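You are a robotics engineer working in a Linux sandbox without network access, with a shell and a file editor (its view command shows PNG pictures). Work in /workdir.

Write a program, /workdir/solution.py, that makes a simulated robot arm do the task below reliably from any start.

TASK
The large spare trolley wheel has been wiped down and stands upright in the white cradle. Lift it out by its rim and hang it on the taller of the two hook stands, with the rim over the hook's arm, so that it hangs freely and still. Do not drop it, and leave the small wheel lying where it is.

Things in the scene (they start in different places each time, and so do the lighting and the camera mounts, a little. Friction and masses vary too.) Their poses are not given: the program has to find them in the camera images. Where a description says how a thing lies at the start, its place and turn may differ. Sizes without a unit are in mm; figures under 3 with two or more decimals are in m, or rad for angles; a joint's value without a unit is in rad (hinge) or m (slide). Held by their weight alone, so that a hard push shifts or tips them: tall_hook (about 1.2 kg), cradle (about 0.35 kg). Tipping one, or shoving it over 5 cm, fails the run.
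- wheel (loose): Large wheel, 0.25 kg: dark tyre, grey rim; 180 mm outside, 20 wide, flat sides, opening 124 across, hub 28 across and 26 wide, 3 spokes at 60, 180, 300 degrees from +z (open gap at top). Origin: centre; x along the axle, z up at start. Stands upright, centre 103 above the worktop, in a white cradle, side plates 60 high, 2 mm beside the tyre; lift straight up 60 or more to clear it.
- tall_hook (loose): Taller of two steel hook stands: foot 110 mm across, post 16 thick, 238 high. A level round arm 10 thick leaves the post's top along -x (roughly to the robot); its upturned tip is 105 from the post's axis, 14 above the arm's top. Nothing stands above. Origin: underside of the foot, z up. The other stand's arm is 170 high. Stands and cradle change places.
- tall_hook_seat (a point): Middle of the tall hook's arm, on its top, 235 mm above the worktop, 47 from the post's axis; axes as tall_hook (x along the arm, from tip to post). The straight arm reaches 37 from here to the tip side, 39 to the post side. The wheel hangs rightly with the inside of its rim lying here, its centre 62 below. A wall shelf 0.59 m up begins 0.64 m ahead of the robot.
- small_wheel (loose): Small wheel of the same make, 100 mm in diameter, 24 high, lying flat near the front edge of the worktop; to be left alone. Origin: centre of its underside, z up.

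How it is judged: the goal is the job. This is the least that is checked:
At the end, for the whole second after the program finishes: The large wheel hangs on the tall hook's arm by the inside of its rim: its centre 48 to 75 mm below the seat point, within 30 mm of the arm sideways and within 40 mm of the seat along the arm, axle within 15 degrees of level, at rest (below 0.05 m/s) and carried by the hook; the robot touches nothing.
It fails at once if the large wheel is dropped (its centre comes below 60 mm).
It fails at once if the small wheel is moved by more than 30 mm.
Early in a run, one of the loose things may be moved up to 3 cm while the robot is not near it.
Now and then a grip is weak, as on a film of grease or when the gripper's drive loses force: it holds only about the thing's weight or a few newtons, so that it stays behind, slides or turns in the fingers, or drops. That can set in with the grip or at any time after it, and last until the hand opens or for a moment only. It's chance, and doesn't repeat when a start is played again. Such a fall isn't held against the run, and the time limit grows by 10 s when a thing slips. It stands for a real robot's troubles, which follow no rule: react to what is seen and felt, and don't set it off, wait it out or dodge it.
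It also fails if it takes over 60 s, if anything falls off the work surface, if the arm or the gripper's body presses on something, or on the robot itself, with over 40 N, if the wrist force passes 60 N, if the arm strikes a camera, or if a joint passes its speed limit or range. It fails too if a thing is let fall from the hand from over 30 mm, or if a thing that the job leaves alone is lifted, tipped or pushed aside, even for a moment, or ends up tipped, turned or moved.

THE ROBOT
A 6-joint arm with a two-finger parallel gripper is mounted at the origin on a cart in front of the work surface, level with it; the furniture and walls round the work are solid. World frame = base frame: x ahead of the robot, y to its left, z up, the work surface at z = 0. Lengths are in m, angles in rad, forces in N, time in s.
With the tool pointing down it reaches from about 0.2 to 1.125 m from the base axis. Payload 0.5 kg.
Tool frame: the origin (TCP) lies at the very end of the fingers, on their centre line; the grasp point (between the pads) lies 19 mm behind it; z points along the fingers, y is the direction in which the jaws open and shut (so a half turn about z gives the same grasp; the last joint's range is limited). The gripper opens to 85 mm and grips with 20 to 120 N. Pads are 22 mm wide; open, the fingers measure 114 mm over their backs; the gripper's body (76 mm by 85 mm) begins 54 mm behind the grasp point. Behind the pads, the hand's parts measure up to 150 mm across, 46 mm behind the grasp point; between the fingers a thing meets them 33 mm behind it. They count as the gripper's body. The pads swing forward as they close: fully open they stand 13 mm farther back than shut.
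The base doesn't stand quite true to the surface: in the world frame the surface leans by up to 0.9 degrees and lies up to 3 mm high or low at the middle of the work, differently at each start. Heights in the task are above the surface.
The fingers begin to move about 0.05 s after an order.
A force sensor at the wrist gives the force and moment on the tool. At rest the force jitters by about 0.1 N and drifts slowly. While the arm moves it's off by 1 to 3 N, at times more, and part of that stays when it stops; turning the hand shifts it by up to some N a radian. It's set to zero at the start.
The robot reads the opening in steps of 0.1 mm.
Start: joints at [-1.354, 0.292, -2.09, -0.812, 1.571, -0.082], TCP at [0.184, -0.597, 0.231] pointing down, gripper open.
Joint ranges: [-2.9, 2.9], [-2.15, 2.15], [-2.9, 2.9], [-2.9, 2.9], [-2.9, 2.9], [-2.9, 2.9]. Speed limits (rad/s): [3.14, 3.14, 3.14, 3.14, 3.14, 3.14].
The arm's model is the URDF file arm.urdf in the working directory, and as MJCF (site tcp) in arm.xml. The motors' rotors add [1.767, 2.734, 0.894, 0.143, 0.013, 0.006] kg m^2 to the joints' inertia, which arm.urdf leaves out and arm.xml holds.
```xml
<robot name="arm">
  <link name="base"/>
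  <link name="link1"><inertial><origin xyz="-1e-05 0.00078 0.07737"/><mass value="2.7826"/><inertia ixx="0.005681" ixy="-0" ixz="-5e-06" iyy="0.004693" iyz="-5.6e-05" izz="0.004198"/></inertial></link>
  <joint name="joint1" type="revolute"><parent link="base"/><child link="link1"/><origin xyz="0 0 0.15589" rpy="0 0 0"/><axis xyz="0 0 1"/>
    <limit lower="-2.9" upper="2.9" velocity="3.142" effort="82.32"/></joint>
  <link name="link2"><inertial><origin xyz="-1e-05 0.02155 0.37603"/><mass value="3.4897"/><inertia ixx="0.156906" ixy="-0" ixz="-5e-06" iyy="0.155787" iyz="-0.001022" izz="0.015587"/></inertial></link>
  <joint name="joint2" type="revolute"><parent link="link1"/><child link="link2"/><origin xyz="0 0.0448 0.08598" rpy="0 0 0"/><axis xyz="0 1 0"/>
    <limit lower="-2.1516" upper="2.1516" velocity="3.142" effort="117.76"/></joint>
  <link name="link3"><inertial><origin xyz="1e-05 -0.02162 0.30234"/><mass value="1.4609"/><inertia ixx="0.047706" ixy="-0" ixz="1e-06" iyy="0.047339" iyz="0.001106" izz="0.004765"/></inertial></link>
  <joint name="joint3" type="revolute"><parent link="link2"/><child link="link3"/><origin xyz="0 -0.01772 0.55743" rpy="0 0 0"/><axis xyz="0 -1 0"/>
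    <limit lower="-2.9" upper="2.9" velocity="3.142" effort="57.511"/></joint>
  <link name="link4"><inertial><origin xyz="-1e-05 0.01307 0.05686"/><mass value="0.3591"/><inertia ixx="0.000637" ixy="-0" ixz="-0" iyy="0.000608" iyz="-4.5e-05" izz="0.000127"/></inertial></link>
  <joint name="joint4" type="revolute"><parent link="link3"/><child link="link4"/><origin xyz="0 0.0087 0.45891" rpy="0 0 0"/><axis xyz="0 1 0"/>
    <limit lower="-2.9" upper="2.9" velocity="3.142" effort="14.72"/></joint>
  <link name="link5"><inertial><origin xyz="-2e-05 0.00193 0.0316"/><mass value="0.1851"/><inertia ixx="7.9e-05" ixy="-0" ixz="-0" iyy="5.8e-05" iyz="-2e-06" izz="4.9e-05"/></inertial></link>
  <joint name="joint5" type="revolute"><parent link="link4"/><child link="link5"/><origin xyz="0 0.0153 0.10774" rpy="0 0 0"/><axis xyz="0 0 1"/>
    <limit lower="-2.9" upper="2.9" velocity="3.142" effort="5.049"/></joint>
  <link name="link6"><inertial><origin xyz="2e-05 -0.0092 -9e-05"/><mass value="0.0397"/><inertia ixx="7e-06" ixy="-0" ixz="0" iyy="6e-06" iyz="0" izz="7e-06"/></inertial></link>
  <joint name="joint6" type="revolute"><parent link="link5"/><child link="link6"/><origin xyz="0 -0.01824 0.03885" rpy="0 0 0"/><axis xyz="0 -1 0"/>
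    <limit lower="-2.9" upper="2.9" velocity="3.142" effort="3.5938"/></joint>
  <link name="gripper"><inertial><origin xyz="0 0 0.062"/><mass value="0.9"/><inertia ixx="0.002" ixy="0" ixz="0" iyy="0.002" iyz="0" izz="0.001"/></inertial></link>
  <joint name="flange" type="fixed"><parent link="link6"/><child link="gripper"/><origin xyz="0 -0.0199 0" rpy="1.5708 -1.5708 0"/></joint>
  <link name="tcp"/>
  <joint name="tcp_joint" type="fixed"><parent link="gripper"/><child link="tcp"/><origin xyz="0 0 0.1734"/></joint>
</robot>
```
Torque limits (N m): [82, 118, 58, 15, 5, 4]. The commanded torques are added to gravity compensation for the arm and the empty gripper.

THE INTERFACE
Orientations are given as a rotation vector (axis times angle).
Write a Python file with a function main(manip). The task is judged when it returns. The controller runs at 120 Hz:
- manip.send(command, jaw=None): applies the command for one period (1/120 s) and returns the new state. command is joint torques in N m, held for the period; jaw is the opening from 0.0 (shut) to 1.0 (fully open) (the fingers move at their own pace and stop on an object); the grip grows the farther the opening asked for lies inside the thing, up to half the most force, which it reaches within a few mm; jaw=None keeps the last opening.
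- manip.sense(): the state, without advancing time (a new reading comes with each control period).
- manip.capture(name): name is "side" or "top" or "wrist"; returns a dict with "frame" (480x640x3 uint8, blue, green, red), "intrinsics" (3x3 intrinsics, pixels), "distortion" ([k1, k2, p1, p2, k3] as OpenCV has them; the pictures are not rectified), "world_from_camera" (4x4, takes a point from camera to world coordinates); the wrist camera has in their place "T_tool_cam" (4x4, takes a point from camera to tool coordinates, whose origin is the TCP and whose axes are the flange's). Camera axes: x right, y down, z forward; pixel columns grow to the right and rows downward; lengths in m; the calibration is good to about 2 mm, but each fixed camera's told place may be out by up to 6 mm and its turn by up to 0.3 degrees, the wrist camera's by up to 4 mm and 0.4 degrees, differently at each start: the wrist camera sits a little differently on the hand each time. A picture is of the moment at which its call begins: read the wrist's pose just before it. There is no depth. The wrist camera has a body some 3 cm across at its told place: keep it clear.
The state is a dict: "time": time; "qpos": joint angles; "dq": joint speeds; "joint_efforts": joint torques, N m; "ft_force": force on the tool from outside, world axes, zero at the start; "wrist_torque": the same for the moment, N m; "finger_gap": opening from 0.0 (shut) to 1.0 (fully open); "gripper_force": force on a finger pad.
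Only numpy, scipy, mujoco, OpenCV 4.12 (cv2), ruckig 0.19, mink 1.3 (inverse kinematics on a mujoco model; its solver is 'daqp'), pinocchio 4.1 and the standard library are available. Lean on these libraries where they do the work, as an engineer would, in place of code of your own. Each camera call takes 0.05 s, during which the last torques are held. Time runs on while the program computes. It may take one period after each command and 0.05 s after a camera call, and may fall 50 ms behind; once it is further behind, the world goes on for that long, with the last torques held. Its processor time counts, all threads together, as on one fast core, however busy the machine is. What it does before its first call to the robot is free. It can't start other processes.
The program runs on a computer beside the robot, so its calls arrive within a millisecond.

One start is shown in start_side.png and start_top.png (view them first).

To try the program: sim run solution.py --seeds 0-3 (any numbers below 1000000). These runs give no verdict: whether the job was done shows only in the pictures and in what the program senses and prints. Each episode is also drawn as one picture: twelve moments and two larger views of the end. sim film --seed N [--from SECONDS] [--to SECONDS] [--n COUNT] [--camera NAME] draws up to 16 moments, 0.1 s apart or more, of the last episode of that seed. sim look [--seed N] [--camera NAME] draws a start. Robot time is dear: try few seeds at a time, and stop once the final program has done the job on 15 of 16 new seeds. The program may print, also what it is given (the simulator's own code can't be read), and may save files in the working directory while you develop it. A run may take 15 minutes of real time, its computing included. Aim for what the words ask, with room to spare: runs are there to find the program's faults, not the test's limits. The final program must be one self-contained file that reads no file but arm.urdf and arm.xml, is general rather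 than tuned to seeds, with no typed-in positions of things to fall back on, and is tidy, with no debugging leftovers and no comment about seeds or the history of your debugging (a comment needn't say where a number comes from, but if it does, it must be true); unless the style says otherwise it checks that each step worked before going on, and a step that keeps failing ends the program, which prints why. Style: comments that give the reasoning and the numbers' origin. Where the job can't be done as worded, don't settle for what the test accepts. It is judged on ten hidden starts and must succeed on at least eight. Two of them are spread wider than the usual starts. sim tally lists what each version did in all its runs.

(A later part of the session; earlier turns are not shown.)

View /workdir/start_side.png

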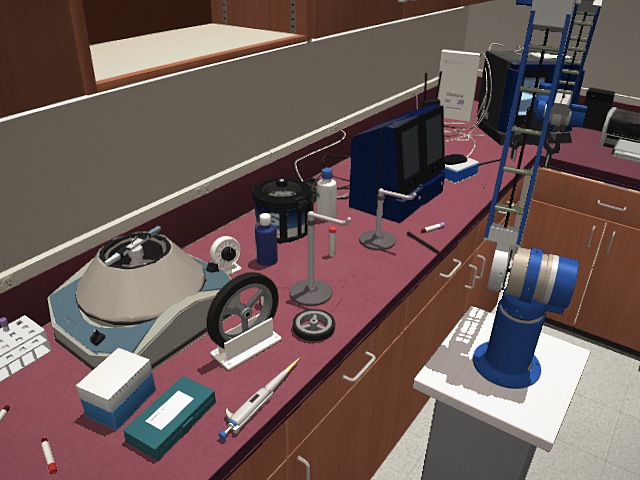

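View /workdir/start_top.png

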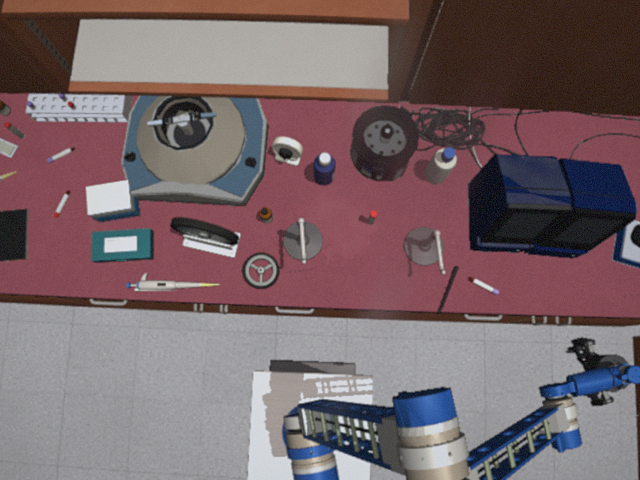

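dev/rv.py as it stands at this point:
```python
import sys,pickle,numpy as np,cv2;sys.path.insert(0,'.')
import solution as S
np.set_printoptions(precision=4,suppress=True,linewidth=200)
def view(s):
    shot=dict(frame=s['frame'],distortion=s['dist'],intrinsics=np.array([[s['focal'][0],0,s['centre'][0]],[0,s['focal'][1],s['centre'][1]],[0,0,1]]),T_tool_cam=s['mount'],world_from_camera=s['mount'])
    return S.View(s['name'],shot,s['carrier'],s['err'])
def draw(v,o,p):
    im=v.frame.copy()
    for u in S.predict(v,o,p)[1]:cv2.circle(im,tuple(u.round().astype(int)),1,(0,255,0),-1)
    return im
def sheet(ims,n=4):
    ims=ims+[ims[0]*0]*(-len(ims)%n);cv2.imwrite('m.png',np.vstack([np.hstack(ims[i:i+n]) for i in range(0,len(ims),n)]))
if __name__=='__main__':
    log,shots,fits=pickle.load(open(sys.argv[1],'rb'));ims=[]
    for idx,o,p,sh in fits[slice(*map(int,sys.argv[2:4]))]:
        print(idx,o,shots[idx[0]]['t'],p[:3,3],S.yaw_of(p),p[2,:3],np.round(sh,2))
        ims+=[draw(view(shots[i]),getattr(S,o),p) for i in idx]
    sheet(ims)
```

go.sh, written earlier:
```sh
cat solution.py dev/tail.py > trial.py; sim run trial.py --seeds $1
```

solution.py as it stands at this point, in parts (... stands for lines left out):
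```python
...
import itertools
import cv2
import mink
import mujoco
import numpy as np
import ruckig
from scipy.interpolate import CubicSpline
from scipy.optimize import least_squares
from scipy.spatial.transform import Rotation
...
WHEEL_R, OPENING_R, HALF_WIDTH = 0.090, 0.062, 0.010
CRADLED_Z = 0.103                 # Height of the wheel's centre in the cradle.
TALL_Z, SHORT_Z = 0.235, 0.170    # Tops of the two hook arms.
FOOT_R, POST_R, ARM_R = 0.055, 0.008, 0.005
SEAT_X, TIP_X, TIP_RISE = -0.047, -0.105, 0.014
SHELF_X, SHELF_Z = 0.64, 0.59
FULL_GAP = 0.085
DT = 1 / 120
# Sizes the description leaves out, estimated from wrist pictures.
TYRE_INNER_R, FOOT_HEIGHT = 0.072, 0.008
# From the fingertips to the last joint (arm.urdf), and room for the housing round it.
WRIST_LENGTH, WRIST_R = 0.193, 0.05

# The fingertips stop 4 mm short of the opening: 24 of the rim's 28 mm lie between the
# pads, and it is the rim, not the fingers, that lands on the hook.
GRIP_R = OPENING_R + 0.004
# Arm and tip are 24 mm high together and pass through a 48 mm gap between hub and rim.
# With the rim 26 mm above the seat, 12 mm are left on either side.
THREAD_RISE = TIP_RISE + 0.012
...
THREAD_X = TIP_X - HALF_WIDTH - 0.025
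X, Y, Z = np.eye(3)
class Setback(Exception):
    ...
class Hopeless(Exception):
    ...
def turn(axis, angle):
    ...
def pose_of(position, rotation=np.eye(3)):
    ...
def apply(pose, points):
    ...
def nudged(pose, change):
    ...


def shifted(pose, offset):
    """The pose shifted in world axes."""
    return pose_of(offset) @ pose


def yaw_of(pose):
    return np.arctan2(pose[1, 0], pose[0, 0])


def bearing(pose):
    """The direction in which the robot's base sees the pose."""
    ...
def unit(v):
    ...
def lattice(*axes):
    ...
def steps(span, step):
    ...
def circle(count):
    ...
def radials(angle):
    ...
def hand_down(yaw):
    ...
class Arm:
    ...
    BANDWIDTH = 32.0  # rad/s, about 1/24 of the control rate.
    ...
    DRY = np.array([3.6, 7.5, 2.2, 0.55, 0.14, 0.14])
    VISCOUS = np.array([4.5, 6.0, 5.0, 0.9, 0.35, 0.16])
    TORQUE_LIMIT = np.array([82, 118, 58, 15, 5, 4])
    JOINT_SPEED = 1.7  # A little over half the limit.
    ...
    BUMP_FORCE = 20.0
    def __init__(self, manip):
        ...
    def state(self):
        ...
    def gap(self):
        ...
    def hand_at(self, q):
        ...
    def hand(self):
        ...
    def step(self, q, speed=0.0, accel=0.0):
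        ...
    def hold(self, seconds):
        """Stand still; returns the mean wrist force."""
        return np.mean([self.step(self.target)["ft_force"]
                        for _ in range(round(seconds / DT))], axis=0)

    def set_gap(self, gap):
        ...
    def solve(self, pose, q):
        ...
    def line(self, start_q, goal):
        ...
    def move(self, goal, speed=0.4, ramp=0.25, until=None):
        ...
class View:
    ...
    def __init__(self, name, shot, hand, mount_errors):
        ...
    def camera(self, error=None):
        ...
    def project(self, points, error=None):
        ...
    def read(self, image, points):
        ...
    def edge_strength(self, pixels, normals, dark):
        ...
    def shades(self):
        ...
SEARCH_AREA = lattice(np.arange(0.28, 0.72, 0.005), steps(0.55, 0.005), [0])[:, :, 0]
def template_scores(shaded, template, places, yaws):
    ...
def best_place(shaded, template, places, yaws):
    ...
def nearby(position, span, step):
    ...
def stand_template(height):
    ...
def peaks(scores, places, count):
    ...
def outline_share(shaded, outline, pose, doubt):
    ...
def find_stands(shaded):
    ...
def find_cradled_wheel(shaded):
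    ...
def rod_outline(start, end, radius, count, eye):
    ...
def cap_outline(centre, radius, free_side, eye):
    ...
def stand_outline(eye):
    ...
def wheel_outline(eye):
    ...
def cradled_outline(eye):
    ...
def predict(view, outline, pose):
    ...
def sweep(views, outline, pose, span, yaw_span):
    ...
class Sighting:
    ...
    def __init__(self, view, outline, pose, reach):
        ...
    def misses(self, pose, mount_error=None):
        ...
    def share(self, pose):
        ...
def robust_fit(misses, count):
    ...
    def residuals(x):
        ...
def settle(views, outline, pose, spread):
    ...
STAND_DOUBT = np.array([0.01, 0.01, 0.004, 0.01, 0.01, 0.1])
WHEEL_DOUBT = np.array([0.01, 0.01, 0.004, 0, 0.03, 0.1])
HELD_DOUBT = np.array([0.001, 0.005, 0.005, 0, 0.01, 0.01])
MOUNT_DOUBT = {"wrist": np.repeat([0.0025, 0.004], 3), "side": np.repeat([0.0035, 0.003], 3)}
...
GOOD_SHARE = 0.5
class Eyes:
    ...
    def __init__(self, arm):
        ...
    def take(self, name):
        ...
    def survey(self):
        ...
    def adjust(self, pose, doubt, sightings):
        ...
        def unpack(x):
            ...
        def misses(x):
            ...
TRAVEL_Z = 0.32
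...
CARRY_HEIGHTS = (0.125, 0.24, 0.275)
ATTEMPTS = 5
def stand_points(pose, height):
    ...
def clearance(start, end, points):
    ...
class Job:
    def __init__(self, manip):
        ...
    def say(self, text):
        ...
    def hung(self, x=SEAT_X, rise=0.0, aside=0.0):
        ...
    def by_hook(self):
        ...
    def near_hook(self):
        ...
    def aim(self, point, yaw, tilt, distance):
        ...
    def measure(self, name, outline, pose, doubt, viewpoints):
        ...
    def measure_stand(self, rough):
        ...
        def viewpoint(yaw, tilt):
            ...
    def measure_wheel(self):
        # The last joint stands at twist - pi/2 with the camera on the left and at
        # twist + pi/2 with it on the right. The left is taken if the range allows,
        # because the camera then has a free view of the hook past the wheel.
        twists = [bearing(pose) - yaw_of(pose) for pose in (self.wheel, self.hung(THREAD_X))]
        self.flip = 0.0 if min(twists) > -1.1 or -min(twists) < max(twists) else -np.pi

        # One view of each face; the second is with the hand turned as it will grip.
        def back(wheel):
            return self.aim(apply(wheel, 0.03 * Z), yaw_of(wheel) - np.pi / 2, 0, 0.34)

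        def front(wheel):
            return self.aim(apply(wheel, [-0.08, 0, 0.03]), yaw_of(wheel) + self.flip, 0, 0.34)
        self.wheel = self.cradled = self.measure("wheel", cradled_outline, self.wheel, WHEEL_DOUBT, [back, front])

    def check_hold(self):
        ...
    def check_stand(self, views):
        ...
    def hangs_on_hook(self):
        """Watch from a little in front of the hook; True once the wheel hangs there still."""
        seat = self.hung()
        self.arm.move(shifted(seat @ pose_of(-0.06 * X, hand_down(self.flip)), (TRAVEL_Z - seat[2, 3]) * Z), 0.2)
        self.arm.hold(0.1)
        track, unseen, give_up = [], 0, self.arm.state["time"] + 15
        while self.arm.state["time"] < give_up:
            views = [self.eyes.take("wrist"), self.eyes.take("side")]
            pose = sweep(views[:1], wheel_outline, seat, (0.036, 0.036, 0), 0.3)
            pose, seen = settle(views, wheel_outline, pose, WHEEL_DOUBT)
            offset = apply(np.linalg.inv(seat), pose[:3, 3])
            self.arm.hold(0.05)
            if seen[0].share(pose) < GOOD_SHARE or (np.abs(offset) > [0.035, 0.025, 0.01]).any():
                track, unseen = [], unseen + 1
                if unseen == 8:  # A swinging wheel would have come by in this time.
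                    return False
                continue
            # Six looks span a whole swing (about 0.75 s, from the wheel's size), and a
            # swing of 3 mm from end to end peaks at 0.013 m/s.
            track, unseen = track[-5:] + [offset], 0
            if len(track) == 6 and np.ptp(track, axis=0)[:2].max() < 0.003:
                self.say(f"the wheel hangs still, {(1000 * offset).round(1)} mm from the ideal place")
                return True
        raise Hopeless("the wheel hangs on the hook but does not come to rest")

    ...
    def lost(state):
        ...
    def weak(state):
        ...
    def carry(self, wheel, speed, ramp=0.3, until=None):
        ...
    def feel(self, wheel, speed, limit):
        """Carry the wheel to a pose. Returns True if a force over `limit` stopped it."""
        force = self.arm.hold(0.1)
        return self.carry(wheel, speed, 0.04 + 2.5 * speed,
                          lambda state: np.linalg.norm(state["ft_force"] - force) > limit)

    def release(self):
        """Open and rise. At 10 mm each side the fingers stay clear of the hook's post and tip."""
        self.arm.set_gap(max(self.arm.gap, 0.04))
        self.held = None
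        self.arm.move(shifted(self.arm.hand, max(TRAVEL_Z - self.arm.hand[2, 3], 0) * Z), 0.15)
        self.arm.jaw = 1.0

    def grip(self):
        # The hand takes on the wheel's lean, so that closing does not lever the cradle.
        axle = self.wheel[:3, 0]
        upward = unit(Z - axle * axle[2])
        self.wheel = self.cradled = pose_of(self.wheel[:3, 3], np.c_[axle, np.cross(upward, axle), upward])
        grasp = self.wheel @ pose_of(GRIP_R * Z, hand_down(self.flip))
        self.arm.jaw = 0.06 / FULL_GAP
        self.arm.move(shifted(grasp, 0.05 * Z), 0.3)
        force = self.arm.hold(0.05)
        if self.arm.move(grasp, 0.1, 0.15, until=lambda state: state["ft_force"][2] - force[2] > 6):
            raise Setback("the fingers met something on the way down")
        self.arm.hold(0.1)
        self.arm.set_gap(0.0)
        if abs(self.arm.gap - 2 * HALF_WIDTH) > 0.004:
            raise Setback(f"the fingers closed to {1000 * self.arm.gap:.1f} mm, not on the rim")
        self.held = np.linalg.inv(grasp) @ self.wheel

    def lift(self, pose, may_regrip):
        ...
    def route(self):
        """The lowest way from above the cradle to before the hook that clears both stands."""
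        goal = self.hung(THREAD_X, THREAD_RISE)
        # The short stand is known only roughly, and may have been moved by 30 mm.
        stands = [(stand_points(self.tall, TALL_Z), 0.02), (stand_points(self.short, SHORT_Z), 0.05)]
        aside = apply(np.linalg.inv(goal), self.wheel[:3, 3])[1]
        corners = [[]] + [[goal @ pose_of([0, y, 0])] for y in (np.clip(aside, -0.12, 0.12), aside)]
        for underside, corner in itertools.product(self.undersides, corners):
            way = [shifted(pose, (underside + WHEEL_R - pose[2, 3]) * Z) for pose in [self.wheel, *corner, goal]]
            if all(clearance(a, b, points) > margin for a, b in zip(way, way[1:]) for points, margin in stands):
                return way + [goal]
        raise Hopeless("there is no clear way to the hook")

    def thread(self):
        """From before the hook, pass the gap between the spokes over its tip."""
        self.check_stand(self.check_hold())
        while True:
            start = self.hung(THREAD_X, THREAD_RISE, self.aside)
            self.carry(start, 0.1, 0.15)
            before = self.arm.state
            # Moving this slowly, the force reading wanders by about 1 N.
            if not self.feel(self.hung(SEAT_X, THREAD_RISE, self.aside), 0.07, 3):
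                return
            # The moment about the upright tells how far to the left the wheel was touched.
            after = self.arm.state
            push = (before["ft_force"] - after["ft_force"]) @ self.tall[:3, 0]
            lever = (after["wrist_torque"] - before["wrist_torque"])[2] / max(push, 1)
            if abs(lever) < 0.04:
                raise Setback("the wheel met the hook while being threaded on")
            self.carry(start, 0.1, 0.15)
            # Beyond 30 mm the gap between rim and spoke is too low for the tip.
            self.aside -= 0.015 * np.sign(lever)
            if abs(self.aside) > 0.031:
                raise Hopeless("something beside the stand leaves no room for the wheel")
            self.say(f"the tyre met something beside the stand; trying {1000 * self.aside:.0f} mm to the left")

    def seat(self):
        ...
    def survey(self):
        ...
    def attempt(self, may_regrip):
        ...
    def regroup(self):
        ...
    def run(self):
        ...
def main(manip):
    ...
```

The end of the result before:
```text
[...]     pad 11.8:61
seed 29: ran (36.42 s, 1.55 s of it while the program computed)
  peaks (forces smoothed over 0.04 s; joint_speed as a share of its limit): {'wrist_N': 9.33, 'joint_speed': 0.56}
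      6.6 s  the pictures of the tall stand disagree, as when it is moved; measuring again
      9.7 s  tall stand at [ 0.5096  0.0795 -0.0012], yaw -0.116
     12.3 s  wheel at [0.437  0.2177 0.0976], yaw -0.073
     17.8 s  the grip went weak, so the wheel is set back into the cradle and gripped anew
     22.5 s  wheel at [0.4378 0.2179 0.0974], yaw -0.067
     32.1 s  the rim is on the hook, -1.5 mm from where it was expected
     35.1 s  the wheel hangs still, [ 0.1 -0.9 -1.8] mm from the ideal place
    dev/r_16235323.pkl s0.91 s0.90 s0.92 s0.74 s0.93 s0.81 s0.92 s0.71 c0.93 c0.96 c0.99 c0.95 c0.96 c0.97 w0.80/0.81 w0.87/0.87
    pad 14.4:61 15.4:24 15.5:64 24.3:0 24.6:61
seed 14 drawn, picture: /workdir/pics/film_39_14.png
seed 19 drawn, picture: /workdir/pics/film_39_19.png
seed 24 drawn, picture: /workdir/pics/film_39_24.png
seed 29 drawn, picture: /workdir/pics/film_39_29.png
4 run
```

```bash
cd /workdir; python - <<'E'
import pickle,numpy as np,cv2
np.set_printoptions(precision=3,suppress=True,linewidth=200)
log,sh,_=pickle.load(open('dev/r_16211418.pkl','rb'))
k=(log[:,0]>16.95)&(log[:,0]<17.9);print(log[k][::3][:,[0,13,14,15,16,17,18,19,20]])
log,sh,_=pickle.load(open('dev/r_16235323.pkl','rb'))
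k=(log[:,0]>15.2)&(log[:,0]<15.7);print(log[k][::2][:,[0,13,14,15,16,17,18,19,20]])
k=(log[:,0]>17)&(log[:,0]<18.1);print(log[k][::5][:,[0,13,14,15,16,17,18,19,20]])
k=(log[:,0]>24.1)&(log[:,0]<24.8);print(log[k][::3][:,[0,13,14,15,16,17,18,19,20,21]])
E
```

View /workdir/pics/film_39_29.png

```text
[[17.033  0.29   0.088 -2.169 -0.019 -0.011  0.006  0.221 59.673]
 [17.058  0.496 -0.18  -1.833 -0.036 -0.009 -0.005  0.221 59.674]
 [17.083  0.087  0.077 -1.341 -0.024  0.005 -0.017  0.221 59.678]
 [17.108  0.391 -0.061 -1.994 -0.026 -0.023  0.002  0.221 59.674]
 [17.133 -0.328 -0.292 -2.814 -0.009  0.045 -0.     0.221 59.67 ]
 [17.158  0.106  0.321 -3.155  0.018  0.004  0.004  0.221 59.666]
 [17.183 -0.189  0.28  -2.782  0.009  0.082 -0.007  0.221 59.652]
 [17.208  0.557 -0.18  -1.6   -0.045 -0.064 -0.002  0.221 59.683]
 [17.233  0.017 -0.042 -2.443 -0.044  0.01  -0.001  0.221 59.684]
 [17.258 -0.204  0.698 -2.962  0.041  0.035 -0.008  0.221 59.656]
 [17.283  0.155  0.053 -2.064 -0.026 -0.02  -0.006  0.221 59.66 ]
 [17.308  0.18   0.05  -2.042 -0.048 -0.027 -0.004  0.221 59.66 ]
 [17.333 -0.088  0.548 -2.975  0.029  0.018 -0.006  0.221 59.656]
 [17.358 -0.001  0.259 -2.602  0.001  0.005 -0.     0.221 59.659]
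 [17.383  0.273  0.062 -1.951 -0.048 -0.036  0.004  0.221 59.661]
 [17.408 -0.4    0.372 -1.746 -0.023  0.058 -0.008  0.221 59.673]
 [17.433 -0.622  0.664 -2.429  0.013  0.095 -0.007  0.221 59.658]
 [17.458 -0.659 -0.147 -2.783 -0.034  0.089 -0.006  0.221 59.656]
 [17.483 -0.369 -0.369 -2.601 -0.04   0.056 -0.     0.221 59.657]
 [17.508 -0.205  0.101 -2.287 -0.037  0.055 -0.009  0.221 59.657]
 [17.533 -0.338 -0.41  -2.733 -0.018  0.045 -0.003  0.221 59.657]
 [17.558 -0.43  -0.176 -2.392 -0.018  0.016 -0.002  0.221 59.656]
 [17.583 -0.576 -0.348 -2.649 -0.023 -0.001 -0.009  0.221 59.657]
 [17.608 -0.088 -0.149 -2.609 -0.024 -0.024 -0.009  0.221 59.658]
 [17.633 -1.446 -0.537 -1.898 -0.142  0.564 -0.119  0.221 59.793]
 [17.658 -3.092  0.402 -0.362 -0.053  1.046 -0.212  0.221 60.17 ]
 [17.683 -0.252  0.821 -0.451 -0.085  0.679 -0.208  0.221 59.948]
 [17.708 -3.64   0.137 -0.603 -0.097  0.709 -0.092  0.221 59.874]
 [17.733 -1.465  0.483 -1.085 -0.095  0.623 -0.147  0.221 59.94 ]
 [17.758 -2.785  0.218 -1.014 -0.11   0.68  -0.127  0.221 59.87 ]
 [17.783 -2.006  0.168 -1.038 -0.093  0.655 -0.162  0.221 59.906]
 [17.808 -2.524  0.307 -1.091 -0.111  0.666 -0.144  0.221 59.894]
 [17.833 -2.29   0.142 -0.918 -0.098  0.67  -0.137  0.221 59.893]
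 [17.858 -2.403  0.158 -1.164 -0.101  0.672 -0.128  0.221 59.894]
 [17.883 -2.425  0.164 -1.111 -0.108  0.661 -0.15   0.221 59.892]]
[[15.208 -2.108 -1.236 -2.186 -0.027 -0.041  0.037  0.221 59.313]
 [15.225 -1.662 -1.251 -2.238 -0.007 -0.006  0.029  0.221 59.313]
 [15.242 -1.371 -1.506 -2.216  0.    -0.013  0.033  0.221 59.313]
 [15.258 -1.243 -1.47  -1.995 -0.059 -0.026  0.036  0.221 59.315]
 [15.275 -1.563 -1.73  -1.771 -0.029 -0.029  0.029  0.221 59.315]
 [15.292 -0.985 -1.414 -1.629 -0.025 -0.026  0.035  0.221 59.315]
 [15.308 -1.046 -1.494 -1.855 -0.01   0.016  0.026  0.221 59.245]
 [15.325 -1.675 -1.429 -1.701  0.003 -0.008  0.02   0.221 59.241]
 [15.342 -1.642 -1.28  -1.687  0.015 -0.018  0.016  0.221 59.235]
 [15.358 -1.528 -1.269 -1.569 -0.012 -0.037  0.038  0.221 59.236]
 [15.375 -2.021 -1.13  -1.762 -0.003 -0.035  0.034  0.226 47.546]
 [15.392 -1.865 -1.344 -1.149 -0.036  0.014  0.016  0.232 27.522]
 [15.408 -1.793 -1.267  1.349 -0.023  0.021  0.023  0.232 26.917]
 [15.425 -0.848 -0.72   1.141  0.015 -0.07   0.037  0.234 21.968]
 [15.442 -0.81  -1.062  0.493 -0.002 -0.086  0.033  0.235 21.81 ]
 [15.458 -1.083 -0.71  -2.486  0.01  -0.045  0.028  0.235 21.517]
 [15.475 -2.155 -1.658 -3.313 -0.056  0.056  0.033  0.235 20.336]
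 [15.492 -2.059 -0.992 -1.33   0.002  0.034  0.024  0.235 17.933]
 [15.508 -1.163 -0.867 -2.329 -0.023  0.117  0.029  0.22  44.48 ]
 [15.525 -1.476 -1.469 -3.275 -0.077 -0.044  0.046  0.217 62.471]
 [15.542 -3.088 -1.275 -3.497 -0.065  0.181  0.049  0.217 62.33 ]
 [15.558 -1.641 -0.989 -2.388 -0.001 -0.019  0.016  0.217 62.356]
 [15.575 -0.604 -1.116 -1.221  0.012 -0.18   0.018  0.217 62.385]
 [15.592 -1.488 -1.103 -1.472  0.029 -0.047  0.025  0.217 62.386]
 [15.608 -2.451 -1.439 -2.812 -0.017  0.059  0.024  0.217 62.341]
 [15.625 -2.066 -1.755 -3.073 -0.066  0.033  0.031  0.217 62.331]
 [15.642 -1.873 -1.556 -1.712 -0.026 -0.02   0.022  0.217 62.338]
 [15.658 -1.435 -1.183 -0.35   0.029 -0.07   0.034  0.217 62.401]
 [15.675 -1.097 -1.177 -0.797  0.024 -0.08   0.014  0.217 62.392]
 [15.692 -1.427 -1.451 -1.309 -0.033 -0.049  0.034  0.217 62.391]]
[[17.008 -1.272 -0.61  -1.535 -0.018 -0.013  0.023  0.217 62.383]
 [17.05  -1.314 -0.933 -1.918 -0.008 -0.017  0.032  0.217 62.383]
 [17.092 -1.419 -0.818 -1.638 -0.009 -0.022  0.036  0.217 62.383]
 [17.133 -1.419 -1.046 -1.993 -0.018 -0.01   0.025  0.217 62.383]
 [17.175 -1.242 -1.486 -1.354 -0.01  -0.017  0.038  0.217 62.383]
 [17.217 -1.089 -1.211 -1.86  -0.021 -0.015  0.025  0.217 62.383]
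 [17.258 -1.072 -0.955 -1.546 -0.011 -0.024  0.03   0.217 62.384]
 [17.3   -1.049 -0.853 -1.864 -0.009 -0.024  0.019  0.217 62.384]
 [17.342 -1.561 -0.883 -1.75  -0.015 -0.03   0.036  0.217 62.384]
 [17.383 -1.415 -1.149 -1.937 -0.007 -0.015  0.031  0.217 62.383]
 [17.425 -1.566 -1.239 -1.982 -0.009 -0.022  0.032  0.217 62.384]
 [17.467 -1.331 -1.472 -1.835 -0.015 -0.026  0.026  0.217 62.383]
 [17.508 -1.603 -0.976 -1.661 -0.022 -0.025  0.032  0.217 62.384]
 [17.55  -1.541 -1.354 -1.578 -0.015 -0.007  0.041  0.217 62.384]
 [17.592 -1.509 -1.132 -2.02  -0.009 -0.007  0.032  0.217 62.383]
 [17.633 -1.585 -1.049 -2.169 -0.016 -0.032  0.025  0.217 62.384]
 [17.675 -1.703 -1.121 -1.798 -0.014 -0.014  0.041  0.217 62.383]
 [17.717 -5.167 -4.944 12.842 -0.551  1.088  0.153  0.217 64.475]
 [17.758 -5.867 -2.315  8.575 -0.143  0.966  0.119  0.217 63.631]
 [17.8   -4.636 -2.478  8.353 -0.158  0.984  0.14   0.217 63.717]
 [17.842 -0.804 -1.709  0.143 -0.047 -0.084  0.028  0.259  0.   ]
 [17.883 -1.319 -1.287  0.36  -0.021 -0.028  0.023  0.33   0.   ]
 [17.925 -1.638 -1.078  0.595 -0.002 -0.004  0.038  0.402  0.   ]
 [17.967 -1.812 -0.984  0.402 -0.     0.008  0.035  0.463  0.   ]
 [18.008 -1.446 -0.99   0.557 -0.007 -0.031  0.032  0.471  0.   ]
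 [18.05  -1.525 -0.98   0.369 -0.006 -0.013  0.035  0.471  0.   ]
 [18.092 -1.5   -1.014  0.534  0.003 -0.022  0.042  0.471  0.   ]]
[[24.108 -1.519 -1.455 -0.33  -0.024 -0.028  0.03   0.706  0.     0.706]
 [24.133 -1.694 -1.196  0.06   0.007 -0.03   0.034  0.706  0.     0.706]
 [24.158 -1.437 -1.024  0.448  0.011 -0.035  0.031  0.706  0.     0.706]
 [24.183 -1.815 -1.098  0.647  0.009 -0.021  0.032  0.706  0.     0.706]
 [24.208 -1.626 -0.988  0.266  0.004 -0.004  0.037  0.706  0.     0.706]
 [24.233 -1.577 -0.924  0.654 -0.003 -0.02   0.031  0.706  0.     0.706]
 [24.258 -1.486 -1.04   0.484  0.005 -0.008  0.031  0.706  0.     0.706]
 [24.283 -1.723 -1.007  0.316  0.001 -0.018  0.041  0.706  0.     0.706]
 [24.308 -1.519 -0.945  0.406  0.001 -0.027  0.036  0.706  0.     0.   ]
 [24.333 -1.652 -0.948  0.366 -0.005 -0.016  0.037  0.706  0.     0.   ]
 [24.358 -1.454 -0.948  0.426 -0.008 -0.015  0.043  0.689  0.     0.   ]
 [24.383 -1.613 -0.991  0.364  0.012 -0.035  0.027  0.651  0.     0.   ]
 [24.408 -1.652 -1.104  0.438  0.007 -0.008  0.027  0.609  0.     0.   ]
 [24.433 -1.545 -1.083  0.488  0.009 -0.025  0.022  0.566  0.     0.   ]
 [24.458 -1.544 -1.107  0.481  0.    -0.024  0.027  0.523  0.     0.   ]
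 [24.483 -1.663 -0.975  0.297 -0.009 -0.018  0.032  0.479  0.     0.   ]
 [24.508 -1.461 -0.998  0.573  0.005 -0.016  0.042  0.435  0.     0.   ]
 [24.533 -1.577 -1.087  0.344 -0.006 -0.026  0.033  0.391  0.     0.   ]
 [24.558 -1.555 -1.141  0.457  0.006 -0.025  0.033  0.345  0.     0.   ]
 [24.583 -1.644 -0.936  0.454  0.009 -0.022  0.018  0.301  0.     0.   ]
 [24.608 -2.099 -1.564  1.466 -0.044  0.148  0.036  0.257  0.577  0.   ]
 [24.633 -1.604 -2.293  5.699 -0.172  0.297  0.039  0.221 60.397  0.   ]
 [24.658 -2.962 -1.8    6.49  -0.117  0.342  0.034  0.221 60.789  0.   ]
 [24.683 -2.904 -1.724  5.62  -0.144  0.362  0.031  0.221 60.582  0.   ]
 [24.708 -2.808 -1.784  5.632 -0.135  0.368  0.027  0.221 60.604  0.   ]
 [24.733 -2.783 -1.69   5.612 -0.13   0.371  0.035  0.221 60.603  0.   ]
 [24.758 -2.838 -1.724  5.608 -0.135  0.363  0.03   0.221 60.603  0.   ]
 [24.783 -2.698 -1.78   5.303 -0.121  0.338  0.033  0.221 60.6    0.   ]]
```

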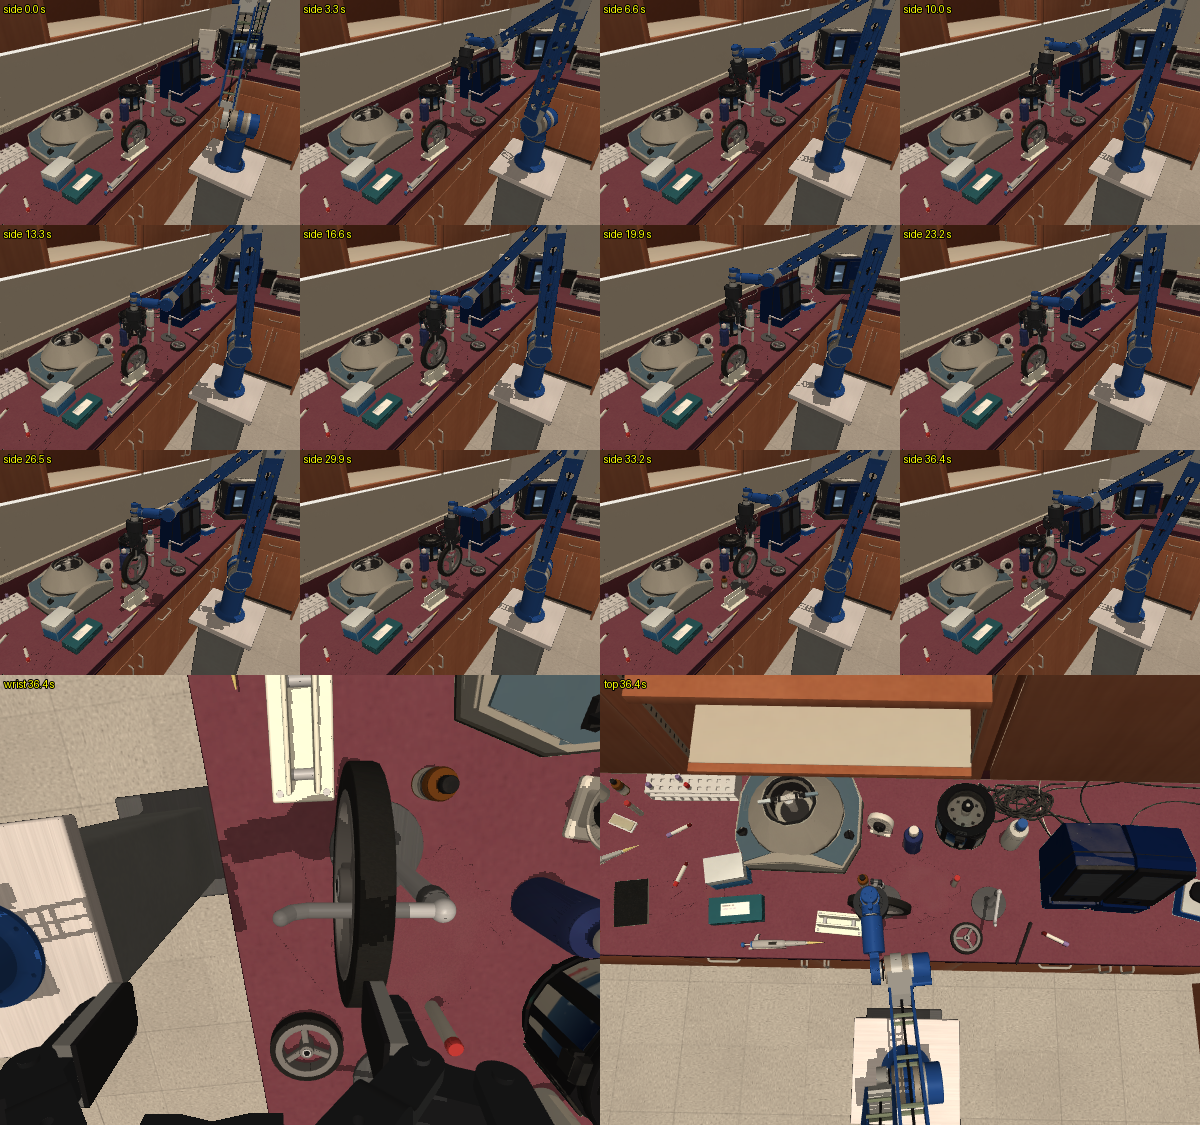

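```bash
cd /workdir; python - <<'E'
s=open('solution.py').read()
def rep(a,b):
    global s
    assert s.count(a)==1,a
    s=s.replace(a,b)
rep('''        """Stand still; returns the mean wrist force."""
        return np.mean([self.step(self.target)["ft_force"]
                        for _ in range(round(seconds / DT))], axis=0)
''','''        """Stand still; returns the mean force and moment at the wrist."""
        states = [self.step(self.target) for _ in range(round(seconds / DT))]
        return np.mean([(state["ft_force"], state["wrist_torque"]) for state in states], axis=0)
''')
rep("force = self.arm.hold(0.1)","force, _ = self.arm.hold(0.1)")
rep("force = self.arm.hold(0.05)","force, _ = self.arm.hold(0.05)")
rep("            before = self.arm.state\n","            before = self.arm.hold(0.1)\n")
rep('''            after = self.arm.state
            push = (before["ft_force"] - after["ft_force"]) @ self.tall[:3, 0]
            lever = (after["wrist_torque"] - before["wrist_torque"])[2] / max(push, 1)
            if abs(lever) < 0.04:
''','''            force, moment = self.arm.hold(0.25) - before
            lever = moment[2] / max(-force @ self.tall[:3, 0], 1)
            if abs(lever) < 0.035:
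''')
a=s.index("        aside = apply(np.linalg.inv(goal)");b=s.index("            if all(clearance")
s=s[:a]+'''        # Straight there, or round a corner beside the goal, between the robot's base and the stands.
        aside = apply(np.linalg.inv(goal), self.wheel[:3, 3])[1]
        corners = [[]] + [[within_x(goal @ pose_of(y * Y), 0.24, goal[0, 3] + 0.02)]
                          for y in (np.clip(aside, -0.12, 0.12), aside)]
        # Only the lowest height leaves the wrist below the shelf: for more, come out first.
        out = within_x(self.wheel, 0, SHELF_X - WRIST_R - 0.01)
        for underside, corner in itertools.product(self.undersides, corners):
            way = [at_height(pose, underside + WHEEL_R) for pose in [self.wheel, *corner, goal]]
            if underside > CARRY_HEIGHTS[0] and out[0, 3] < self.wheel[0, 3]:
                way[:1] = [at_height(self.wheel, CARRY_HEIGHTS[0] + WHEEL_R),
                           at_height(out, CARRY_HEIGHTS[0] + WHEEL_R), at_height(out, underside + WHEEL_R)]
'''+s[b:]
rep('''def yaw_of(pose):''','''def at_height(pose, z):
    return shifted(pose, (z - pose[2, 3]) * Z)


def within_x(pose, least, most):
    return shifted(pose, (np.clip(pose[0, 3], least, most) - pose[0, 3]) * X)


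def yaw_of(pose):''')
rep("shifted(seat @ pose_of(-0.06 * X, hand_down(self.flip)), (TRAVEL_Z - seat[2, 3]) * Z)","at_height(seat @ pose_of(-0.06 * X, hand_down(self.flip)), TRAVEL_Z)")
rep("self.arm.move(shifted(self.arm.hand, max(TRAVEL_Z - self.arm.hand[2, 3], 0) * Z), 0.15)","self.arm.move(at_height(self.arm.hand, max(TRAVEL_Z, self.arm.hand[2, 3])), 0.15)")
open('solution.py','w').write(s)
E
cat > dev/t6.py <<'E'
import sys,collections;sys.path.insert(0,'dev')
from rv import *
from solution import *
log,shots,fits=pickle.load(open('dev/r_16211418.pkl','rb'))
class M:
    def sense(s):return dict(qpos=log[0,1:7].copy(),time=0)
    def capture(s,n):
        h=shots[0];return dict(frame=h['frame'],distortion=h['dist'],intrinsics=np.eye(3),T_tool_cam=h['mount'])
rng=np.random.default_rng(0);C=collections.Counter();qm=np.zeros(6);rmin=9
for it in range(400):
    J=Job(M());A=J.arm
    while 1:
        ys=rng.permutation([-.25,0,.25])+rng.uniform(-.13,.13,3);xs=rng.uniform(.37,.64,3)
        P=np.c_[xs,ys]
        if min(np.linalg.norm(P[0]-P[1])+.03,np.linalg.norm(P[0]-P[2]),np.linalg.norm(P[1]-P[2]))>.17:break
    tall=pose_of([*P[0],0],turn(Z,rng.uniform(-.4,.4)));J.short=pose_of([*P[1],0],turn(Z,rng.uniform(-.4,.4)));w=pose_of([*P[2],.103],turn(Z,rng.uniform(-.7,.7)))
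    def mv(T):
        global qm
        p,_=A.line(A.target,T);A.target=p[-1];qm=np.maximum(qm,abs(p).max(0))
    def meas(name,o,pose,d,vps):
        for v in vps:mv(v(pose))
        return pose
    J.measure=meas;st='stand'
    try:
        mv(pose_of([0.28,J.home[1,3]/2,.34],J.home[:3,:3]));J.measure_stand(tall);J.wheel=w;st='wheel';J.measure_wheel();st='grip'
        g=pose_of(GRIP_R*Z,hand_down(J.flip));mv(shifted(w@g,.05*Z));mv(w@g);st='route'
        way=J.route();mv(way[0]@g);J.wheel=way[0];way=J.route()
        for p in way:mv(p@g)
        st='hang';mv(J.hung()@g);mv(at_height(J.hung()@g,.32));mv(at_height(J.hung()@pose_of(-.06*X,hand_down(J.flip)),.32))
        C[(round(way[-2][2,3]-.09,3),len(way),J.flip!=0)]+=1
    except Exception as e:
        C['fail']+=1;print(st,e,tall[:2,3],round(yaw_of(tall),2),w[:2,3],round(yaw_of(w),2),J.short[:2,3],A.config.q)
print(C,qm)
E
python dev/t6.py; sh dev/go.sh 14 2>&1| grep -v "printed"
```

```text
wheel a hand pose needs a joint too near its stop [0.5243 0.3513] -0.13 [ 0.5305 -0.287 ] 0.55 [0.4569 0.1129] [-0.7457  0.0703 -2.1088 -0.6083  1.5708 -2.8629]
wheel a hand pose needs a joint too near its stop [0.565  0.2022] 0.18 [ 0.4458 -0.2255] 0.56 [0.4098 0.0021] [-0.773  -0.1194 -2.2917 -0.6015  1.5708 -2.9037]
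wheel a hand pose needs a joint too near its stop [ 0.5848 -0.108 ] -0.33 [ 0.4053 -0.1887] 0.6 [0.5289 0.2713] [-0.7794 -0.225  -2.3709 -0.5751  1.5708 -2.9488]
wheel a hand pose needs a joint too near its stop [0.5393 0.1883] -0.15 [ 0.4731 -0.3742] 0.4 [0.3748 0.1173] [-0.9198  0.0744 -2.1043 -0.6079  1.5708 -2.8871]
wheel a hand pose needs a joint too near its stop [0.4081 0.2071] -0.28 [ 0.4341 -0.1784] 0.59 [0.3928 0.0381] [-0.7138 -0.1889 -2.3455 -0.5859  1.5708 -2.8774]
wheel a hand pose needs a joint too near its stop [0.507  0.2833] 0.06 [ 0.4853 -0.3014] 0.49 [0.3849 0.0119] [-0.8203  0.0153 -2.1674 -0.6118  1.5708 -2.8772]
wheel a hand pose needs a joint too near its stop [ 0.6345 -0.094 ] 0.11 [ 0.5306 -0.2299] 0.66 [0.5536 0.2381] [-0.6709  0.0315 -2.1506 -0.6113  1.5708 -2.8985]
Counter({(np.float64(0.125), 4, False): 243, (np.float64(0.125), 3, False): 46, (np.float64(0.24), 4, False): 33, (np.float64(0.24), 3, False): 19, (np.float64(0.24), 6, False): 16, (np.float64(0.275), 3, False): 11, 'fail': 7, (np.float64(0.125), 4, True): 5, (np.float64(0.24), 4, True): 4, (np.float64(0.275), 5, False): 3, (np.float64(0.24), 3, True): 3, (np.float64(0.24), 5, False): 3, (np.float64(0.125), 3, True): 2, (np.float64(0.275), 3, True): 2, (np.float64(0.24), 6, True): 2, (np.float64(0.275), 5, True): 1}) [1.3538 0.7309 2.683  1.1443 1.9208 2.8458]
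seed 14: ran (30.46 s, 1.14 s of it while the program computed)
  peaks (forces smoothed over 0.04 s; joint_speed as a share of its limit): {'wrist_N': 5.16, 'joint_speed': 0.56}
      6.0 s  tall stand at [ 0.6118 -0.34    0.0026], yaw 0.176
      9.4 s  wheel at [0.4572 0.0849 0.0996], yaw -0.052
     18.0 s  the tyre met something beside the stand; trying 15 mm to the left
     19.3 s  setback: the wheel met the hook while being threaded on
     21.7 s  setback: the wheel met the hook while being threaded on
     24.3 s  setback: the wheel met the hook while being threaded on
     26.8 s  setback: the wheel met the hook while being threaded on
     29.2 s  setback: the wheel met the hook while being threaded on
     29.2 s  giving up: 5 attempts have failed
    dev/r_16389349.pkl s0.28 s0.77 s0.96 s0.99 c0.87 c0.95 c0.94 w0.76/0.88 w0.78/0.50 s0.91/0.96 w0.82/0.48 s0.80/0.98 w0.82/0.55 s0.81/0.98 w0.82/0.51 s0.83/0.98
    pad 11.5:61
seed 14 drawn, picture: /workdir/pics/film_40_14.png
1 run
```

```bash
cd /workdir; python - <<'E'
import pickle,numpy as np,cv2,sys
sys.path.insert(0,'.');import solution as S
np.set_printoptions(precision=3,suppress=True,linewidth=200)
log,sh,_=pickle.load(open('dev/r_16389349.pkl','rb'))
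class M:
    def sense(s):return dict(qpos=np.zeros(6))
A=S.Arm(M())
k=(log[:,0]>16.9)&(log[:,0]<19.4)
for r in log[k][::6]:print(r[[0,13,14,15,16,17,18]],A.hand_at(r[7:13])[:3,3])
E
sim film --seed 14 --from 18.5 --to 19.3 --n 2 --camera wrist;cp pics/$(ls -t pics | head -1) m.png
```

View /workdir/m.png

```text
[16.908  0.289 -0.392 -1.987 -0.019 -0.012 -0.004] [ 0.472 -0.364  0.264]
[16.958  0.186 -0.054 -2.526  0.017  0.045  0.001] [ 0.472 -0.364  0.264]
[17.008  0.243 -0.394 -2.    -0.071 -0.001 -0.008] [ 0.472 -0.364  0.264]
[17.058 -0.696  0.254 -2.19  -0.007  0.098  0.004] [ 0.472 -0.363  0.264]
[17.108 -0.198 -0.002 -2.465 -0.     0.054 -0.003] [ 0.474 -0.363  0.264]
[17.158 -0.161  0.097 -2.314 -0.035  0.02   0.004] [ 0.476 -0.363  0.264]
[17.208 -0.219 -0.129 -2.649 -0.014  0.025 -0.011] [ 0.479 -0.363  0.264]
[17.258 -0.241  0.269 -2.32  -0.034 -0.013 -0.014] [ 0.483 -0.362  0.265]
[17.308 -1.281  1.251 -0.792  0.111  0.757 -0.182] [ 0.485 -0.362  0.264]
[17.358 -2.118  0.421 -1.574  0.018  0.539 -0.092] [ 0.485 -0.362  0.264]
[17.408 -1.649  0.462 -1.38   0.     0.517 -0.106] [ 0.485 -0.362  0.264]
[17.458 -1.459  0.41  -1.418  0.002  0.503 -0.096] [ 0.485 -0.362  0.264]
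[17.508 -1.414  0.447 -1.357 -0.004  0.504 -0.103] [ 0.485 -0.362  0.264]
[17.558 -1.404  0.391 -1.415  0.009  0.507 -0.092] [ 0.485 -0.362  0.264]
[17.608 -1.476  0.263 -1.481 -0.002  0.489 -0.105] [ 0.485 -0.362  0.264]
[17.658 -1.076  0.802 -1.513  0.048  0.451 -0.099] [ 0.485 -0.362  0.264]
[17.708  1.2    0.397 -2.098 -0.068 -0.146 -0.02 ] [ 0.484 -0.362  0.265]
[17.758  0.219  0.596 -2.429 -0.024 -0.043 -0.008] [ 0.48  -0.363  0.265]
[17.808 -0.747  0.483 -2.442 -0.013  0.031 -0.005] [ 0.476 -0.363  0.264]
[17.858 -1.022 -0.059 -2.671 -0.017  0.106  0.003] [ 0.473 -0.364  0.264]
[17.908 -1.009  0.054 -2.212 -0.035  0.091 -0.001] [ 0.471 -0.364  0.264]
[17.958  0.356  0.045 -2.439 -0.027 -0.015 -0.009] [ 0.471 -0.364  0.264]
[18.008  0.381 -0.175 -2.321 -0.083 -0.027  0.   ] [ 0.472 -0.364  0.264]
[18.058  0.657  0.405 -3.247 -0.035 -0.031 -0.005] [ 0.472 -0.363  0.264]
[18.108  1.026  0.466 -2.033 -0.109 -0.045 -0.022] [ 0.472 -0.362  0.265]
[18.158  0.556  0.124 -2.467 -0.168 -0.015 -0.   ] [ 0.472 -0.361  0.265]
[18.208  0.598 -0.444 -2.461 -0.197 -0.035 -0.008] [ 0.472 -0.36   0.266]
[18.258  0.143 -0.467 -2.698 -0.223 -0.042  0.004] [ 0.471 -0.36   0.266]
[18.308 -0.089 -0.675 -2.64  -0.348 -0.021  0.009] [ 0.471 -0.36   0.265]
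[18.358  0.003 -0.439 -2.792 -0.332 -0.025 -0.013] [ 0.471 -0.36   0.265]
[18.408  0.391 -0.092 -2.473 -0.269 -0.069 -0.005] [ 0.471 -0.36   0.266]
[18.458  0.346  0.298 -2.548 -0.216 -0.043 -0.001] [ 0.471 -0.36   0.265]
[18.508  0.34   0.223 -2.475 -0.249 -0.061 -0.006] [ 0.471 -0.36   0.266]
[18.558  0.319  0.057 -2.61  -0.262 -0.034  0.011] [ 0.471 -0.36   0.265]
[18.608 -0.244  0.456 -2.623 -0.206 -0.     0.009] [ 0.471 -0.36   0.266]
[18.658 -0.632 -0.454 -2.151 -0.312  0.022  0.011] [ 0.472 -0.361  0.266]
[18.708 -0.101 -0.395 -2.513 -0.284  0.007 -0.003] [ 0.474 -0.361  0.265]
[18.758 -0.344  0.009 -2.216 -0.253 -0.002 -0.007] [ 0.476 -0.36   0.265]
[18.808 -0.152  0.537 -2.549 -0.255 -0.013 -0.013] [ 0.479 -0.36   0.265]
[18.858 -0.084  0.185 -2.432 -0.256 -0.031 -0.003] [ 0.482 -0.359  0.265]
[18.908  0.213  0.053 -2.871 -0.256 -0.038 -0.019] [ 0.486 -0.358  0.265]
[18.958 -3.364 -0.115 -0.907 -0.237  0.879 -0.085] [ 0.489 -0.358  0.265]
[19.008 -2.149  0.21  -1.278 -0.259  0.411 -0.066] [ 0.49  -0.357  0.265]
[19.058 -1.938  0.302 -1.412 -0.273  0.455 -0.053] [ 0.49  -0.357  0.265]
[19.108 -1.922  0.2   -1.281 -0.251  0.461 -0.054] [ 0.49  -0.357  0.265]
[19.158 -1.925  0.076 -1.139 -0.269  0.475 -0.062] [ 0.49  -0.357  0.265]
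[19.208 -1.844  0.162 -1.307 -0.247  0.489 -0.053] [ 0.49  -0.357  0.265]
[19.258 -1.802  0.175 -1.16  -0.257  0.478 -0.069] [ 0.49  -0.357  0.265]
[19.308 -1.847  0.23  -1.235 -0.263  0.482 -0.064] [ 0.49  -0.357  0.265]
[19.358 -1.772  0.143 -1.209 -0.238  0.485 -0.063] [ 0.49  -0.357  0.265]
picture: /workdir/pics/part_1_14.png
```

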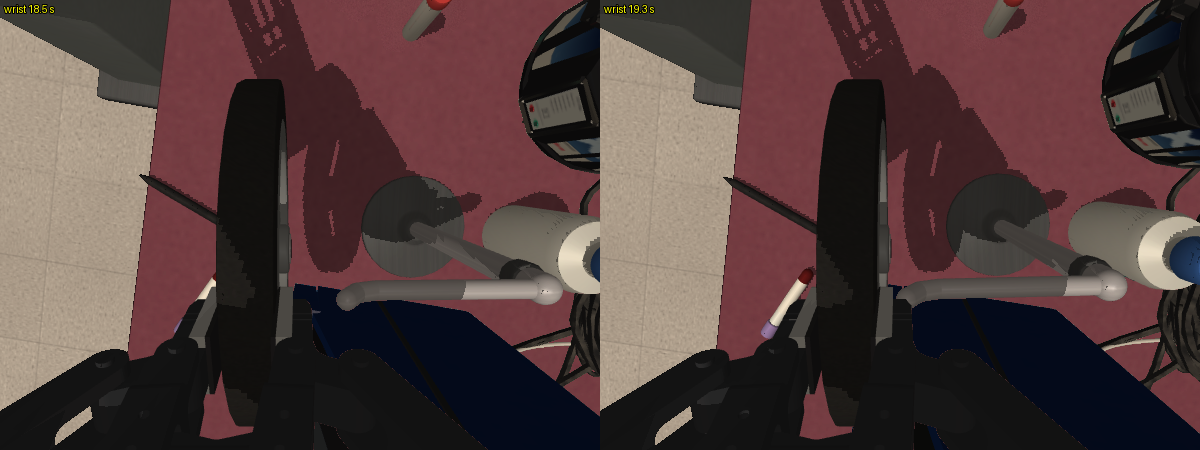

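```bash
cd /workdir; python - <<'E'
s=open('solution.py').read()
def rep(a,b):
    global s
    assert s.count(a)==1,a
    s=s.replace(a,b)
rep('''            # The moment about the upright tells how far to the left the wheel was touched.
''','''            # The moment about the upright through the sensor, which is at the flange,
            # tells how far to the left of its centre the wheel was touched.
''')
rep('''            lever = moment[2] / max(-force @ self.tall[:3, 0], 1)
''','''            sensor = apply(self.arm.hand, -FLANGE_LENGTH * Z) - self.wheel[:3, 3]
            lever = moment[2] / max(-force @ self.tall[:3, 0], 1) + sensor @ self.tall[:3, 1]
''')
rep('''# From the fingertips to the last joint (arm.urdf), and room for the housing round it.
WRIST_LENGTH, WRIST_R = 0.193, 0.05
''','''# From the fingertips to the flange and to the last joint (arm.urdf).
FLANGE_LENGTH, WRIST_LENGTH = 0.173, 0.193
WRIST_R = 0.05  # Room for that joint's housing, judged from the pictures.
''')
rep('''            # Beyond 30 mm the gap between rim and spoke is too low for the tip.
            self.aside -= 0.015 * np.sign(lever)
            if abs(self.aside) > 0.031:''','''            # At 32 mm only some 5 mm are left between the arm and a spoke, so no further.
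            self.aside -= 0.016 * np.sign(lever)
            if abs(self.aside) > 0.033:''')
rep('''for pose in (self.wheel, self.hung(THREAD_X))]
        self.flip = 0.0 if min(twists) > -1.1 or''','''for pose in (self.wheel @ pose_of(-0.1 * X), self.hung(THREAD_X))]
        self.flip = 0.0 if min(twists) > -1.08 or''')
open('solution.py','w').write(s)
E
python dev/t6.py; sh dev/go.sh 14 2>&1| grep -v "printed"; cp pics/$(ls -t pics | head -1) m.png
```

View /workdir/m.png

```text
Counter({(np.float64(0.125), 4, False): 237, (np.float64(0.125), 3, False): 46, (np.float64(0.24), 4, False): 33, (np.float64(0.24), 3, False): 19, (np.float64(0.24), 6, False): 15, (np.float64(0.125), 4, True): 11, (np.float64(0.275), 3, False): 10, (np.float64(0.24), 4, True): 7, (np.float64(0.24), 3, True): 5, (np.float64(0.125), 3, True): 4, (np.float64(0.275), 5, False): 3, (np.float64(0.275), 3, True): 3, (np.float64(0.24), 6, True): 3, (np.float64(0.24), 5, False): 3, (np.float64(0.275), 5, True): 1}) [1.3538 0.7309 2.683  1.1443 1.9208 2.8422]
seed 14: ran (29.05 s, 1.31 s of it while the program computed)
  peaks (forces smoothed over 0.04 s; joint_speed as a share of its limit): {'wrist_N': 5.22, 'joint_speed': 0.56}
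      6.3 s  tall stand at [ 0.6118 -0.34    0.0026], yaw 0.176
      9.7 s  wheel at [0.4572 0.0849 0.0996], yaw -0.052
     18.4 s  the tyre met something beside the stand; trying 16 mm to the left
     20.1 s  the tyre met something beside the stand; trying 32 mm to the left
     23.4 s  the stand is too near its neighbour: the wheel will lean on that, NOT hang freely
     24.8 s  the rim is on the hook, -0.6 mm from where it was expected
     27.8 s  the wheel hangs still, [ 0.  20.1  1.7] mm from the ideal place
    dev/r_16488716.pkl s0.42 s0.78 s0.95 s0.99 c0.87 c0.95 c0.96 w0.80/0.87 w0.80/0.47 s0.91/0.96 w0.87/0.50 w0.77/0.54 w0.77/0.55 w0.77/0.56 w0.77/0.53 w0.78/0.55
    pad 11.8:61
seed 14 drawn, picture: /workdir/pics/film_41_14.png
1 run
```

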